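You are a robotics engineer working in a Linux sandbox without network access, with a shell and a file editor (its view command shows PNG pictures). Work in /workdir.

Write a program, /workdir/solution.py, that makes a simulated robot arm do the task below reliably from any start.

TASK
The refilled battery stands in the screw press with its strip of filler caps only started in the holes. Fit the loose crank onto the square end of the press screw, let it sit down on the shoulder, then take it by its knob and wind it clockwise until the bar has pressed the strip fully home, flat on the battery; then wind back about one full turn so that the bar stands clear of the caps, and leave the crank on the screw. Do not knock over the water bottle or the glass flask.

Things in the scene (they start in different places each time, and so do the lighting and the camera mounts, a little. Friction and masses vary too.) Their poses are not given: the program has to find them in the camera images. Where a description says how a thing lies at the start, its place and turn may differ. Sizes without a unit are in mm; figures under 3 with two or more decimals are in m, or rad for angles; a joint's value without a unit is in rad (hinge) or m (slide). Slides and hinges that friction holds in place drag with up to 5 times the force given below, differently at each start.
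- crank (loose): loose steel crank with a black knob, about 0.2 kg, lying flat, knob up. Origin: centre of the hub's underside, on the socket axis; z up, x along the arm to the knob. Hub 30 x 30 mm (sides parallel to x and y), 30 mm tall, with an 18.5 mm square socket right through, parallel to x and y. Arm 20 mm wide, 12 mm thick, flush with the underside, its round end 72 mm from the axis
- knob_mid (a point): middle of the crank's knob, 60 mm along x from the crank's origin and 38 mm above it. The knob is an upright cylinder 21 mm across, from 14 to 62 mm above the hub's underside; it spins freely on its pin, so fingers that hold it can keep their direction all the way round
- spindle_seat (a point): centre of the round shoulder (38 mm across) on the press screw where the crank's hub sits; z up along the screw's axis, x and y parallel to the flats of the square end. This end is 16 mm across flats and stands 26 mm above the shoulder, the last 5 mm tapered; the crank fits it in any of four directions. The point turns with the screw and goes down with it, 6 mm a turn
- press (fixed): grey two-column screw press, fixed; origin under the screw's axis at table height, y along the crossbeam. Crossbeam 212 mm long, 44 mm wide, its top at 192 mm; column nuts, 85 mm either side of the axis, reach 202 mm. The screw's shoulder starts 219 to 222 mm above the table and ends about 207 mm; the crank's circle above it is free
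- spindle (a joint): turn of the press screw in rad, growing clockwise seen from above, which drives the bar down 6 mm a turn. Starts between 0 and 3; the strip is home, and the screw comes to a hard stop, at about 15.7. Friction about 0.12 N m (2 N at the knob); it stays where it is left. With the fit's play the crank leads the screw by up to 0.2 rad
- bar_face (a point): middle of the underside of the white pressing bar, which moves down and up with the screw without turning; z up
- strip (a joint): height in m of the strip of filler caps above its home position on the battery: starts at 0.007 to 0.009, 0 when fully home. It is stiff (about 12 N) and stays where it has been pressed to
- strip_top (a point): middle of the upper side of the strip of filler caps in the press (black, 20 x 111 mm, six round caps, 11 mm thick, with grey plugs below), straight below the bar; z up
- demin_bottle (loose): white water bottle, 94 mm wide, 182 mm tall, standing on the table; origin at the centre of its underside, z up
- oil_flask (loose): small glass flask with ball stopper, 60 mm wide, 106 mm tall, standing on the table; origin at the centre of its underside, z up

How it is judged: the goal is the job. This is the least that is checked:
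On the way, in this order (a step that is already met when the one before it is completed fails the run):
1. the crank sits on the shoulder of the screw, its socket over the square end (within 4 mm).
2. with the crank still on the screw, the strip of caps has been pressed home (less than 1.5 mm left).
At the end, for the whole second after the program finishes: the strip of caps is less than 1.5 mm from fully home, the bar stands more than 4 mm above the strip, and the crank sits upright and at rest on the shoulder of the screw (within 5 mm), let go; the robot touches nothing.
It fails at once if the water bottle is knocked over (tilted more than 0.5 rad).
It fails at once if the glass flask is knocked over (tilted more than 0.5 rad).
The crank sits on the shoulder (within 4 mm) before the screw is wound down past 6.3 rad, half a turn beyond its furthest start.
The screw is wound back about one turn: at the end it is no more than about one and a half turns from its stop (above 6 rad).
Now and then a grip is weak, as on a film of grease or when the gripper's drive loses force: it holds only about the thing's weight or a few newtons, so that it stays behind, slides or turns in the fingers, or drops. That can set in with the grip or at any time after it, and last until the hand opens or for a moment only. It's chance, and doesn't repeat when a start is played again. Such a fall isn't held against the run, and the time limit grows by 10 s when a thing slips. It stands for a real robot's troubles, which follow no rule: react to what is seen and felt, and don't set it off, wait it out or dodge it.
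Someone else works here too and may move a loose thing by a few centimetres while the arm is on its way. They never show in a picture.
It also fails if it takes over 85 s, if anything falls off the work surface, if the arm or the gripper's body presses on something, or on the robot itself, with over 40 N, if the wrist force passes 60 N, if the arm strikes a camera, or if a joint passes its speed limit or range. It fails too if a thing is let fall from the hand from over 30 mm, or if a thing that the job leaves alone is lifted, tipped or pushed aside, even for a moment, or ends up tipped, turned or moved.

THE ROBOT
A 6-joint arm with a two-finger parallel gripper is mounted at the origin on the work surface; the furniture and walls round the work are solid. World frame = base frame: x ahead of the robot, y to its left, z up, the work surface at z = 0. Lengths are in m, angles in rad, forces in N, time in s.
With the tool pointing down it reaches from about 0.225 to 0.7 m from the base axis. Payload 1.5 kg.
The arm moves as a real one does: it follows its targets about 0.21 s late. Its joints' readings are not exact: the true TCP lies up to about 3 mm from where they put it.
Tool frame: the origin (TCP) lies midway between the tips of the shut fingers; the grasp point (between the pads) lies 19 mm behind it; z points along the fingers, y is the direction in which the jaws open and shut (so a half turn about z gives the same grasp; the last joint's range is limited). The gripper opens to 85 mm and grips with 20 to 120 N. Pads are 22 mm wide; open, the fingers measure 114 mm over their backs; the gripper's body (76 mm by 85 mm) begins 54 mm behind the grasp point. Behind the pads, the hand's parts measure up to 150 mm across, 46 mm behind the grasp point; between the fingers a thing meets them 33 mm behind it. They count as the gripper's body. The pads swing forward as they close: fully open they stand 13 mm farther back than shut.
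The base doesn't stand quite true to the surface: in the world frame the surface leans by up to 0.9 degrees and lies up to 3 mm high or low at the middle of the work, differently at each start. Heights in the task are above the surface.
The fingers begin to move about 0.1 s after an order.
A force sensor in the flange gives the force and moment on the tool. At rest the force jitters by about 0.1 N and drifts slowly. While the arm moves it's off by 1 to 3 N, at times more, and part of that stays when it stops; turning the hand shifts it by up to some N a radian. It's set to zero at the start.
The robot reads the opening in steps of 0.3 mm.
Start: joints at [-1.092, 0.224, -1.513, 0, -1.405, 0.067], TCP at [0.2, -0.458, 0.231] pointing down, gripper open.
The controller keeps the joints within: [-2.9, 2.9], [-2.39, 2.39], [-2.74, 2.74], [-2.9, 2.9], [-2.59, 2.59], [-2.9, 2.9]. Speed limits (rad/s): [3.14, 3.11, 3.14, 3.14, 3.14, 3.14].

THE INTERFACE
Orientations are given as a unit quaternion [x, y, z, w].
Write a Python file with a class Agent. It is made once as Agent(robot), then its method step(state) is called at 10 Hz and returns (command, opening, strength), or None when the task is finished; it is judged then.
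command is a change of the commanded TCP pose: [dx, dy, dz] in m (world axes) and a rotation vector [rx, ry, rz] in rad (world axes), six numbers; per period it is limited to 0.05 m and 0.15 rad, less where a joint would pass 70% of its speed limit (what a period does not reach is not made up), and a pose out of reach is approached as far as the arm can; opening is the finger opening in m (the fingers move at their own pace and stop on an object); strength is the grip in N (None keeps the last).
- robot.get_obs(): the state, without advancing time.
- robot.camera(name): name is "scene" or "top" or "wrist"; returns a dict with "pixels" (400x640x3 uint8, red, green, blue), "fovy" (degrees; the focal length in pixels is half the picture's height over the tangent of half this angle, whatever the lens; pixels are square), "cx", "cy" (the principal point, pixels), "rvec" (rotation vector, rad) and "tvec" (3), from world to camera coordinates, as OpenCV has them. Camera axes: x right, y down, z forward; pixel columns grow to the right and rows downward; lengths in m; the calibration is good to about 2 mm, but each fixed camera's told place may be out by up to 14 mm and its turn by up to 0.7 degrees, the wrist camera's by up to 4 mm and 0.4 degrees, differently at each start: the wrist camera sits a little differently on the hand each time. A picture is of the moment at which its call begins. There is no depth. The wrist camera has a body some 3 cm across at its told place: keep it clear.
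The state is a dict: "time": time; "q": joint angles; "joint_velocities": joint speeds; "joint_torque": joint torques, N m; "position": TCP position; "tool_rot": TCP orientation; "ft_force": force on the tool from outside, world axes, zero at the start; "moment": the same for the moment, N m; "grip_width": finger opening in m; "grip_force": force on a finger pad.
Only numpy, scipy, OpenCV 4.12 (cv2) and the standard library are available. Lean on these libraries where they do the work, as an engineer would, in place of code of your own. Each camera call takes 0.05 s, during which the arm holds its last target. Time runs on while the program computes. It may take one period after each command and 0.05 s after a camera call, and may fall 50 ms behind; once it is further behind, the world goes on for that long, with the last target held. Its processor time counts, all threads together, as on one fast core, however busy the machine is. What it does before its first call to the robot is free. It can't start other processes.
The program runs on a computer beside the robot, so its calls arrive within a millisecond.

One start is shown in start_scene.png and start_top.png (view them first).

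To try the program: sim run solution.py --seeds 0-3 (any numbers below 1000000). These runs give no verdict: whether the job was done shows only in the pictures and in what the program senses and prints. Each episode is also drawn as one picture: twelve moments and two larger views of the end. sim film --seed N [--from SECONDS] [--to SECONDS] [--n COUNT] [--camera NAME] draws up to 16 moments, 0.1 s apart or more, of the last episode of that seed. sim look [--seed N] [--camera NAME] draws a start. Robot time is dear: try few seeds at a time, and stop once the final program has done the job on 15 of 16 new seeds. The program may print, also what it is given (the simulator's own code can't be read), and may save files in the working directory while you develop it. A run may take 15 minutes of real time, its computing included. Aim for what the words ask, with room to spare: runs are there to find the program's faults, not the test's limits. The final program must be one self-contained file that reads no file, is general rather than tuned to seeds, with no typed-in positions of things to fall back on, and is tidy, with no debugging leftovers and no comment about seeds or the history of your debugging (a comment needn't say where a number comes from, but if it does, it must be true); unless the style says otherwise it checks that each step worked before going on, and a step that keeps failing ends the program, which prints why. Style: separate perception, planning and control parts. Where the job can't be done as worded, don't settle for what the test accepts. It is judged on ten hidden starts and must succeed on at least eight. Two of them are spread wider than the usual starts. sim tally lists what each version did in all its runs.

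View /workdir/start_scene.png

View /workdir/start_top.png

```bash
cd /workdir; ls -la; sim --help; sim run --help; sim look --help; sim film --help; nproc; python3 -V
```

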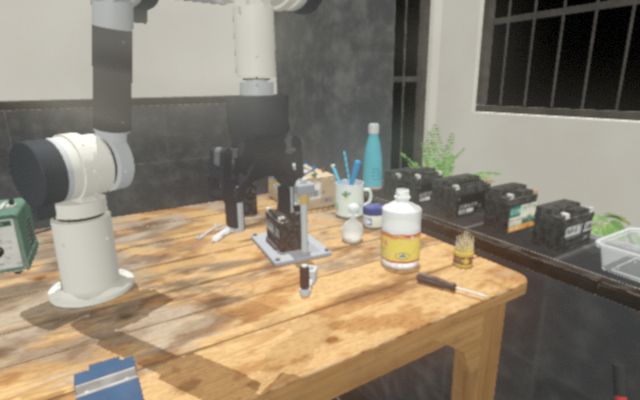

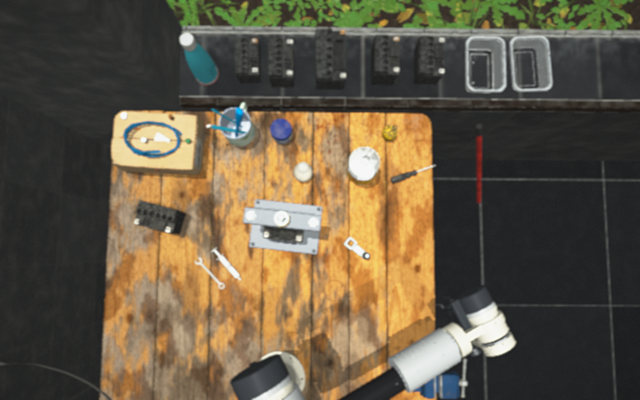

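```text
total 700
drwxr-xr-x  3 agent agent   4096 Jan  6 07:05 .
drwxr-xr-x 23 root  root    4096 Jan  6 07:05 ..
drwxr-xr-x  2 agent agent   4096 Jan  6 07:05 pics
-rw-r--r--  1 agent agent 344606 Jan  1  1970 start_scene.png
-rw-r--r--  1 agent agent 353863 Jan  1  1970 start_top.png
usage: sim [-h] {run,look,film,tally} ...

positional arguments:
  {run,look,film,tally}

options:
  -h, --help            show this help message and exit
usage: sim run [-h] [--seeds SEEDS] [--film] program

positional arguments:
  program

options:
  -h, --help     show this help message and exit
  --seeds SEEDS
  --film
usage: sim look [-h] [--seed SEED] [--camera CAMERA]

options:
  -h, --help       show this help message and exit
  --seed SEED
  --camera CAMERA
usage: sim film [-h] [--seed SEED] [--from START] [--to STOP] [--n N]
                [--camera CAMERA]

options:
  -h, --help       show this help message and exit
  --seed SEED
  --from START
  --to STOP
  --n N
  --camera CAMERA
4
Python 3.13.15
```

```bash
cd /workdir; for s in 0 1 2 3 4 5; do sim look --seed $s --camera top; done; sim look --seed 0 --camera wrist; sim look --seed 1; ls -la pics; sim tally
```

```text
picture: /workdir/pics/look_1.png
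picture: /workdir/pics/look_2.png
picture: /workdir/pics/look_3.png
picture: /workdir/pics/look_4.png
picture: /workdir/pics/look_5.png
picture: /workdir/pics/look_6.png
picture: /workdir/pics/look_7.png
picture: /workdir/pics/look_8.png
total 2804
drwxr-xr-x 2 agent agent   4096 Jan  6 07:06 .
drwxr-xr-x 3 agent agent   4096 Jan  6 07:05 ..
-rw-r--r-- 1 agent agent 347599 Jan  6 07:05 look_1.png
-rw-r--r-- 1 agent agent 349254 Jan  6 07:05 look_2.png
-rw-r--r-- 1 agent agent 352895 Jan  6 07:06 look_3.png
-rw-r--r-- 1 agent agent 348217 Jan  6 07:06 look_4.png
-rw-r--r-- 1 agent agent 357236 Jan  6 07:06 look_5.png
-rw-r--r-- 1 agent agent 356375 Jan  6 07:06 look_6.png
-rw-r--r-- 1 agent agent 374543 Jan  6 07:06 look_7.png
-rw-r--r-- 1 agent agent 353585 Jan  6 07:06 look_8.png
no runs yet
```

```bash
cd /workdir; python3 -c "
import cv2,numpy as np
im=[cv2.imread(f'pics/look_{i}.png') for i in range(1,9)]
print([i.shape for i in im])
cv2.imwrite('m.png',np.vstack([np.hstack(im[i:i+2]) for i in range(0,8,2)]))"
```

View /workdir/m.png

```text
[(400, 640, 3), (400, 640, 3), (400, 640, 3), (400, 640, 3), (400, 640, 3), (400, 640, 3), (400, 640, 3), (400, 640, 3)]
```

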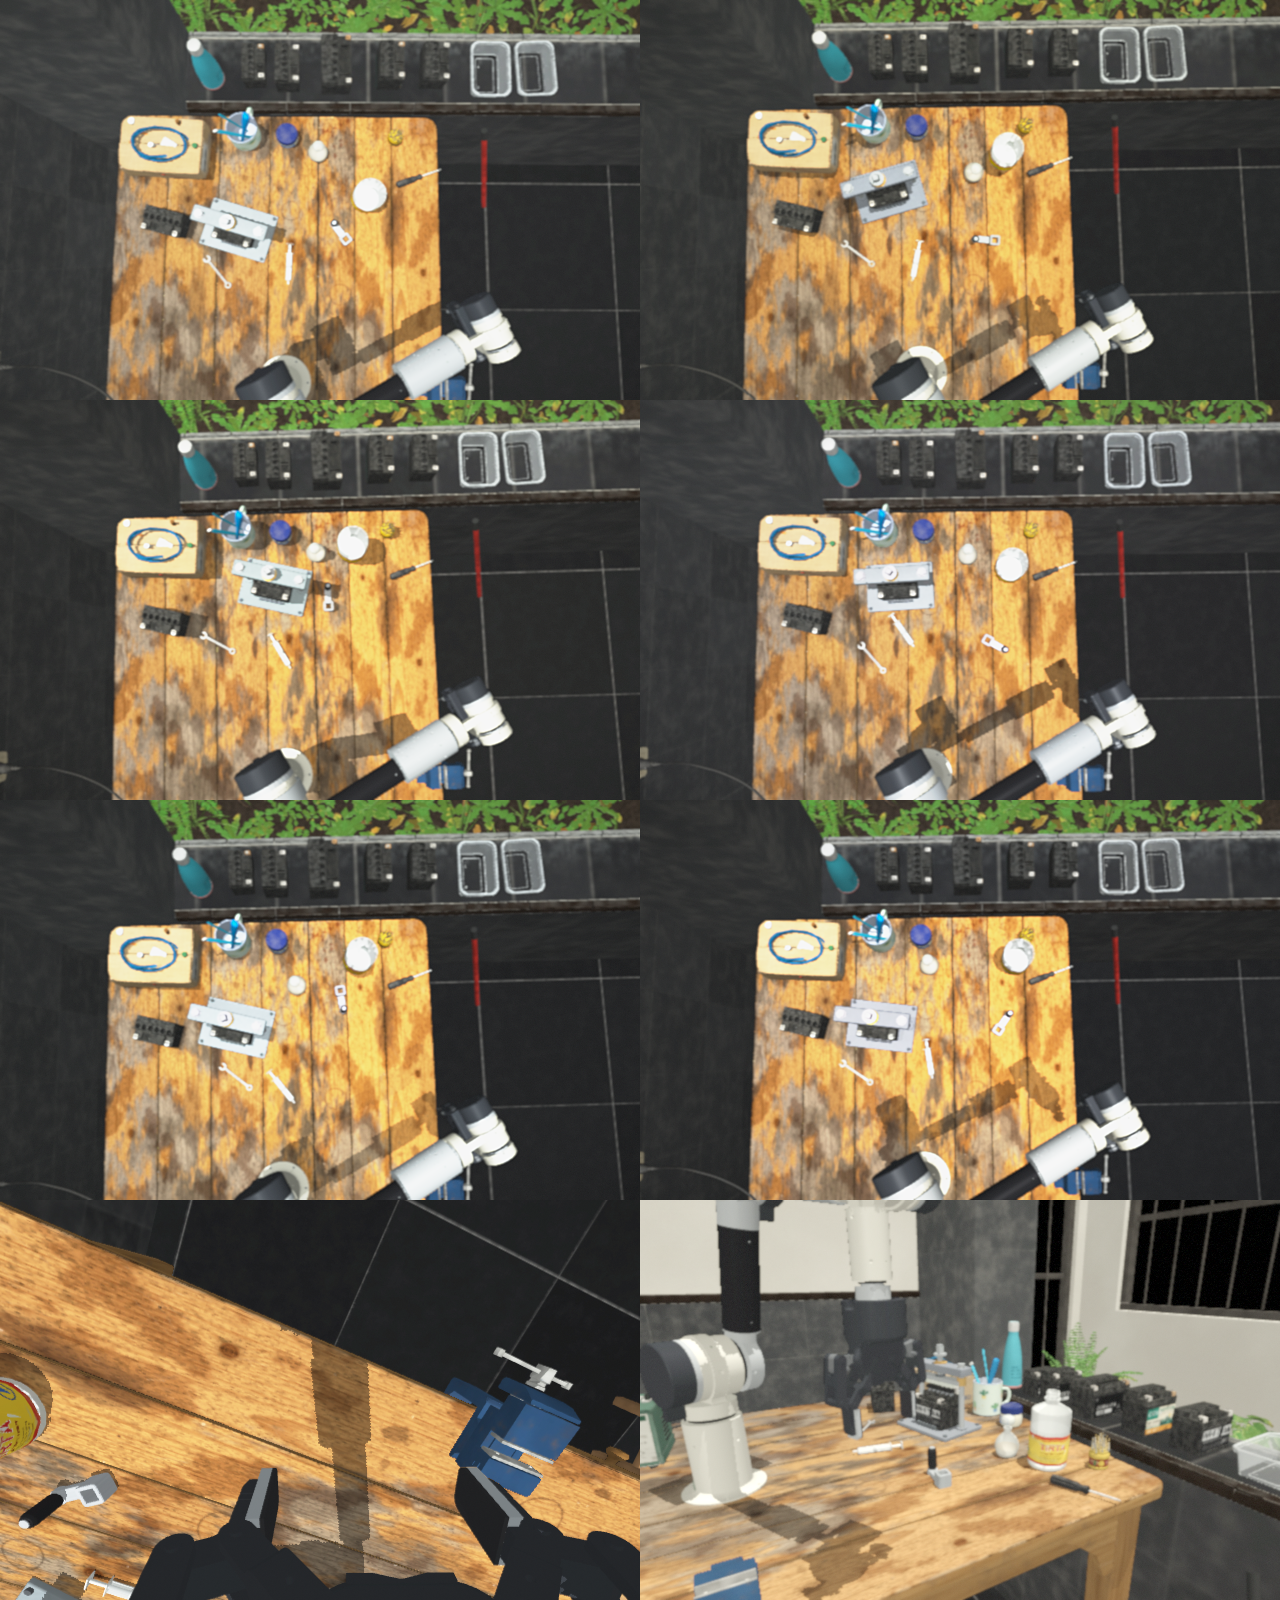

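```bash
cd /workdir; mkdir -p d; cat > probe.py <<'E'
import numpy as np, cv2, pickle, os, time
from scipy.spatial.transform import Rotation as R
np.set_printoptions(precision=4,suppress=True)
class Agent:
    def __init__(s,robot):
        s.r=robot
    def step(s,st):
        print(st)
        out={'st':st}
        for n in ['scene','top','wrist']:
            c=s.r.camera(n); out[n]=c
            Rc=R.from_rotvec(c['rvec']).as_matrix(); p=-Rc.T@np.array(c['tvec'])
            print(n,{k:v for k,v in c.items() if k!='pixels'},p,Rc.T)
        Rt=R.from_quat(st['tool_rot']).as_matrix()
        print(Rt,Rt.T@(p-st['position']),Rt.T@Rc.T)
        pickle.dump(out,open(f'd/start_{int(time.time()*1000)}.pk','wb'))
        return None
E
sim run probe.py --seeds 0-1; ls d pics
```

```text
seed 0: ran (1.45 s)
  peaks (forces smoothed over 0.04 s; joint_speed as a share of its limit): {'wrist_N': 0.01, 'joint_speed': 0.0}
  printed:
    {'time': 0.0, 'q': array([-1.0924,  0.2244, -1.5139,  0.0001, -1.4046,  0.0666]), 'joint_velocities': array([ 0.0005, -0.0003, -0.0004, -0.0008, -0.0022,  0.0002]), 'joint_torque': array([ -0.0796, -18.1239,  17.0325,  -0.589 ,   0.0126,   0.0032]), 'position': array([ 0.2   , -0.458 ,  0.2307]), 'tool_rot': array([ 0.8367, -0.5476, -0.0005, -0.0004]), 'ft_force': array([0., 0., 0.]), 'moment': array([-0.0001, -0.0007,  0.0004]), 'grip_force': 0.0, 'grip_width': 0.085362}
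    scene {'fovy': 51.84833498158369, 'cx': 324.10426140894674, 'cy': 197.72125273009394, 'rvec': array([ 1.7737, -0.513 ,  0.3352]), 'tvec': array([-0.4921,  0.2076,  0.9116])} [ 0.0204 -0.9707  0.4167] [[ 0.8613 -0.1658  0.4803]
     [-0.5065 -0.2038  0.8378]
     [-0.041  -0.9649 -0.2596]]
    top {'fovy': 46.70634832203901, 'cx': 318.1488453464346, 'cy': 206.49691641154786, 'rvec': array([ 2.161 , -2.1683,  0.1052]), 'tvec': array([-0.0978,  0.5393,  1.413 ])} [ 0.3893 -0.1094  1.4606] [[-0.003  -0.9946  0.1039]
     [-1.      0.0038  0.0068]
     [-0.0071 -0.1038 -0.9946]]
    wrist {'fovy': 65.40657567447866, 'cx': 319.60180096695194, 'cy': 200.34104043686511, 'rvec': array([-0.6197,  2.9703,  0.4998]), 'tvec': array([0.0217, 0.4316, 0.5432])} [ 0.2534 -0.5282  0.3723] [[-0.9167 -0.3781 -0.1296]
     [-0.3997  0.8661  0.3002]
     [-0.0013  0.327  -0.945 ]]
    [[ 0.4003 -0.9164 -0.0005]
     [-0.9164 -0.4003  0.0011]
     [-0.0012 -0.     -1.    ]] [ 0.0856 -0.0208 -0.1416] [[-0.0006 -0.9454 -0.3258]
     [ 1.     -0.0002 -0.0014]
     [ 0.0012 -0.3258  0.9454]]
seed 1: ran (1.45 s)
  peaks (forces smoothed over 0.04 s; joint_speed as a share of its limit): {'wrist_N': 0.02, 'joint_speed': 0.0}
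  printed:
    {'time': 0.0, 'q': array([-1.0924,  0.2244, -1.5139,  0.0001, -1.4046,  0.0666]), 'joint_velocities': array([-0.0004, -0.0002, -0.    , -0.0001, -0.0009,  0.0007]), 'joint_torque': array([  0.2052, -18.1836,  12.7109,  -0.5579,   0.0175,   0.0075]), 'position': array([ 0.2   , -0.458 ,  0.2307]), 'tool_rot': array([ 0.8367, -0.5476, -0.0005, -0.0003]), 'ft_force': array([0., 0., 0.]), 'moment': array([0.0083, 0.0055, 0.0031]), 'grip_force': 0.0, 'grip_width': 0.085362}
    scene {'fovy': 51.84833498158369, 'cx': 324.10426140894674, 'cy': 197.72125273009394, 'rvec': array([ 1.7989, -0.5013,  0.3575]), 'tvec': array([-0.5139,  0.1927,  0.88  ])} [ 0.0451 -0.9461  0.4224] [[ 0.8611 -0.1526  0.485 ]
     [-0.5083 -0.2325  0.8292]
     [-0.0138 -0.9606 -0.2777]]
    top {'fovy': 46.70634832203901, 'cx': 318.1488453464346, 'cy': 206.49691641154786, 'rvec': array([ 2.1667, -2.2081,  0.0761]), 'tvec': array([-0.0974,  0.4962,  1.4178])} [ 0.3968 -0.1037  1.4484] [[-0.019  -0.9975  0.0679]
     [-0.9998  0.0189 -0.0022]
     [ 0.0009 -0.068  -0.9977]]
    wrist {'fovy': 65.40657567447866, 'cx': 319.60180096695194, 'cy': 200.34104043686511, 'rvec': array([-0.6197,  2.9703,  0.4998]), 'tvec': array([0.0217, 0.4316, 0.5432])} [ 0.2534 -0.5282  0.3723] [[-0.9167 -0.3781 -0.1296]
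     [-0.3996  0.8661  0.3002]
     [-0.0013  0.327  -0.945 ]]
    [[ 0.4002 -0.9164 -0.0005]
     [-0.9164 -0.4002  0.0012]
     [-0.0012 -0.     -1.    ]] [ 0.0856 -0.0208 -0.1416] [[-0.0006 -0.9454 -0.3258]
     [ 1.     -0.0002 -0.0014]
     [ 0.0013 -0.3258  0.9454]]
2 run
d:
start_1799219200791.pk
start_1799219201281.pk

pics:
look_1.png
look_2.png
look_3.png
look_4.png
look_5.png
look_6.png
look_7.png
look_8.png
```

```bash
cd /workdir; cat > t1.py <<'E'
import numpy as np, cv2, pickle, glob
from scipy.spatial.transform import Rotation as R
ims=[]
for f in sorted(glob.glob('d/start_*')):
    o=pickle.load(open(f,'rb')); c=o['top']
    im=c['pixels'][120:290,160:420,::-1]
    ims.append(cv2.resize(im,None,fx=5,fy=5,interpolation=cv2.INTER_CUBIC))
cv2.imwrite('m.png',np.vstack(ims))
o=pickle.load(open(sorted(glob.glob('d/start_*'))[0],'rb')); c=o['top']
Rc=R.from_rotvec(c['rvec']).as_matrix(); p=-Rc.T@np.array(c['tvec']); f=200/np.tan(np.radians(c['fovy']/2))
for u,v,z in [(229,221,.24),(346,239,.03),(335,224,.06)]:
    d=Rc.T@[(u-c['cx'])/f,(v-c['cy'])/f,1]; print(p+d*(z-p[2])/d[2])
E
python3 t1.py
```

View /workdir/m.png

```text
[0.44555293 0.12693048 0.24      ]
[ 0.392265   -0.18993969  0.03      ]
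[ 0.437813   -0.15619085  0.06      ]
```

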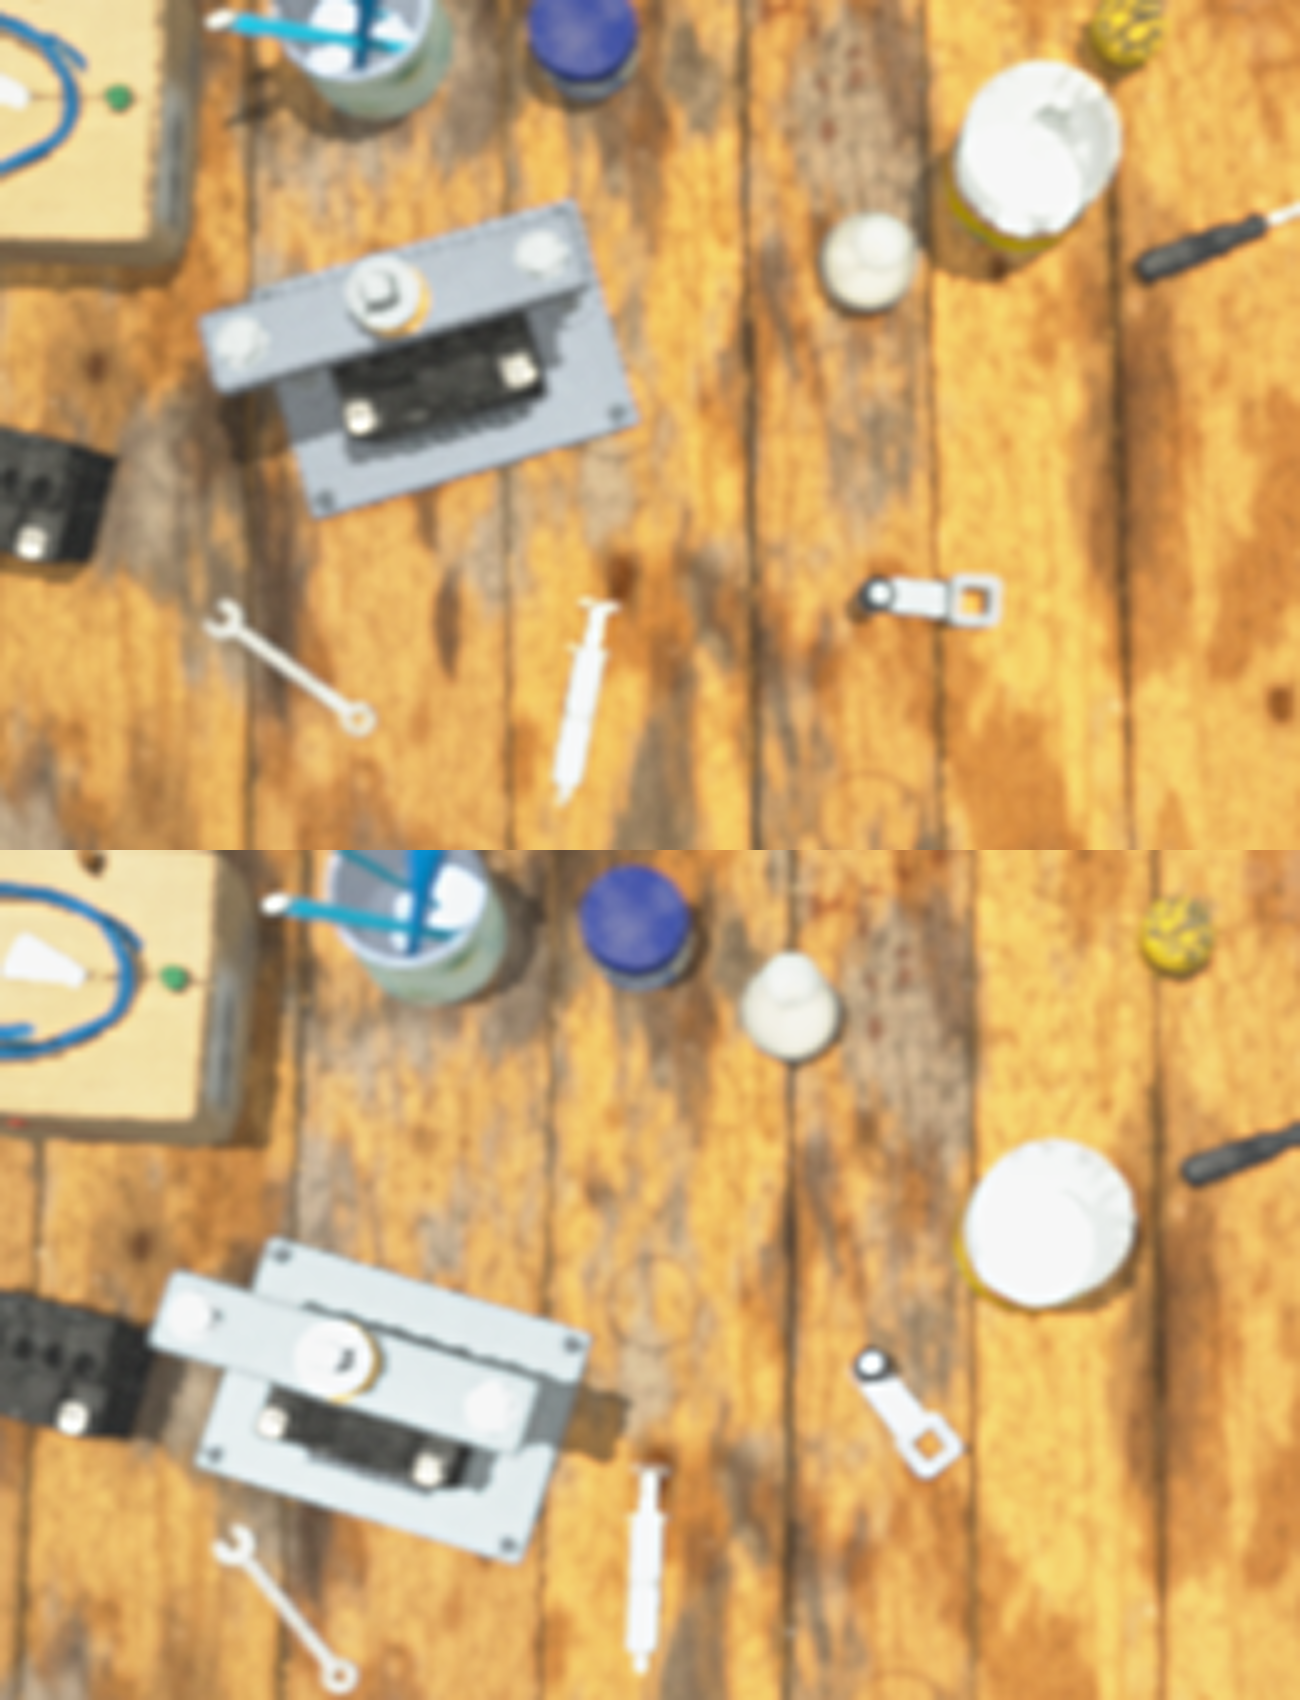

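```bash
cd /workdir; cat > probe.py <<'E'
import numpy as np, cv2, pickle, os, time
from scipy.spatial.transform import Rotation as R
np.set_printoptions(precision=4,suppress=True,linewidth=200)
def down(y): return R.from_euler('z',y)*R.from_euler('x',np.pi)
class Agent:
    def __init__(s,robot):
        s.r=robot; s.g=None; s.log=[]; s.ims=[]; s.op=0.085
    def bp(s,c,u,v,z):
        Rc=R.from_rotvec(c['rvec']).as_matrix(); p=-Rc.T@np.array(c['tvec']); f=200/np.tan(np.radians(c['fovy']/2))
        d=Rc.T@[(u-c['cx'])/f,(v-c['cy'])/f,1]; return p+d*(z-p[2])/d[2]
    def move(s,p,y,v=0.25,w=1.0,settle=6):
        p=np.array(p); p0=s.p.copy(); r0=s.R; dr=(down(y)*r0.inv()).as_rotvec()
        n=int(np.ceil(max(np.linalg.norm(p-p0)/v,np.linalg.norm(dr)/w,0.3)*15))
        for i in range(1,n+1):
            a=i/n; a=a*a*(3-2*a)
            pn=p0+a*(p-p0); rn=R.from_rotvec(a*dr)*r0
            c=np.r_[pn-s.p,(rn*s.R.inv()).as_rotvec()]; s.p=pn; s.R=rn
            yield c
        for i in range(settle): yield np.zeros(6)
        print(s.st['time'],s.st['position']-s.p,s.st['q'],s.st['ft_force'])
    def snap(s): s.ims.append((s.st,s.r.camera('wrist')))
    def run(s):
        s.p=s.st['position'].copy(); s.R=R.from_quat(s.st['tool_rot'])
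        c=s.r.camera('top'); P=s.bp(c,229,221,.24); H=s.bp(c,346,239,.03); K=s.bp(c,335,224,.06); print(P,H,K)
        yield from s.move([.35,-.2,.33],-0.5); s.snap()
        yield from s.move([P[0],P[1],.33],0); s.snap()
        yield from s.move([P[0],P[1],.27],0); s.snap()
        yield from s.move([P[0],P[1],.27],1.57); s.snap()
        yield from s.move([P[0],P[1],.27],-1.3); s.snap()
        y=np.arctan2(*(K-H)[1::-1])
        yield from s.move([H[0],H[1],.27],y); s.snap()
        yield from s.move([H[0],H[1],.15],y); s.snap()
        yield from s.move([H[0],H[1],.08],y); s.snap()
        s.op=0.05
        yield from s.move([H[0],H[1],.08],y); s.snap()
        pickle.dump((s.ims,s.log),open('d/p0.pk','wb'))
    def step(s,st):
        s.st=st
        if s.g is None: s.g=s.run()
        c=next(s.g,None)
        if c is None: return None
        s.log.append((st,s.p.copy(),s.R.as_quat()))
        return c,s.op,40
E
sim run probe.py --seeds 0; python3 -c "
import cv2,numpy as np,pickle
ims,log=pickle.load(open('d/p0.pk','rb'))
im=[c['pixels'][...,::-1] for s,c in ims]; im.append(im[0]*0)
cv2.imwrite('m.png',np.vstack([np.hstack(im[i:i+2]) for i in range(0,10,2)]))"
```

View /workdir/m.png

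```text
seed 0: ran (23.4 s)
  peaks (forces smoothed over 0.04 s; joint_speed as a share of its limit): {'wrist_N': 1.03, 'joint_speed': 0.41}
  printed:
    [0.4791 0.1348 0.24  ] [ 0.4377 -0.1852  0.03  ] [ 0.4821 -0.1507  0.06  ]
    2.55 [-0.0002 -0.0003  0.001 ] [-0.4373 -0.067  -1.5879  0.0001 -1.6183  0.063 ] [-4.3754 -0.5458 -1.1924]
    5.4 [-0.     -0.0003  0.0006] [ 0.3406  0.2016 -1.3051  0.0001 -1.6337  0.3409] [-6.4972 -2.6641 -0.3662]
    6.55 [ 0.0002 -0.0003  0.0008] [ 0.3409  0.2031 -1.444  -0.0008 -1.4932  0.3409] [-5.8665 -2.202   0.3448]
    9.6 [ 0.  0. -0.] [ 0.3409  0.2041 -1.4447  0.0005 -1.4927 -1.23  ] [ -4.5559 -10.3193   0.606 ]
    14.65 [-0.0002 -0.0004  0.    ] [ 0.3409  0.2041 -1.4447 -0.0006 -1.494   1.6415] [ 0.2675 -0.2042 -0.0254]
    18.3 [-0.0008 -0.0005  0.0007] [-0.331   0.1407 -1.5158 -0.0011 -1.4868 -0.9909] [-6.1018 -5.3521  0.1   ]
    19.75 [ 0.0004 -0.0003  0.001 ] [-0.3312  0.2156 -1.7187  0.0013 -1.2057 -0.9914] [-6.6295 -5.3217  0.62  ]
    20.9 [ 0.0003 -0.0003  0.0009] [-0.3312  0.3014 -1.7951  0.0013 -1.0437 -0.9917] [-6.7946 -5.5169  0.084 ]
    22.05 [ 0.0001 -0.0002  0.0006] [-0.3312  0.302  -1.7954  0.0013 -1.0436 -0.9917] [-6.9819 -5.2911  0.5229]
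seed 0 drawn, picture: /workdir/pics/film_3_0.png
1 run
```

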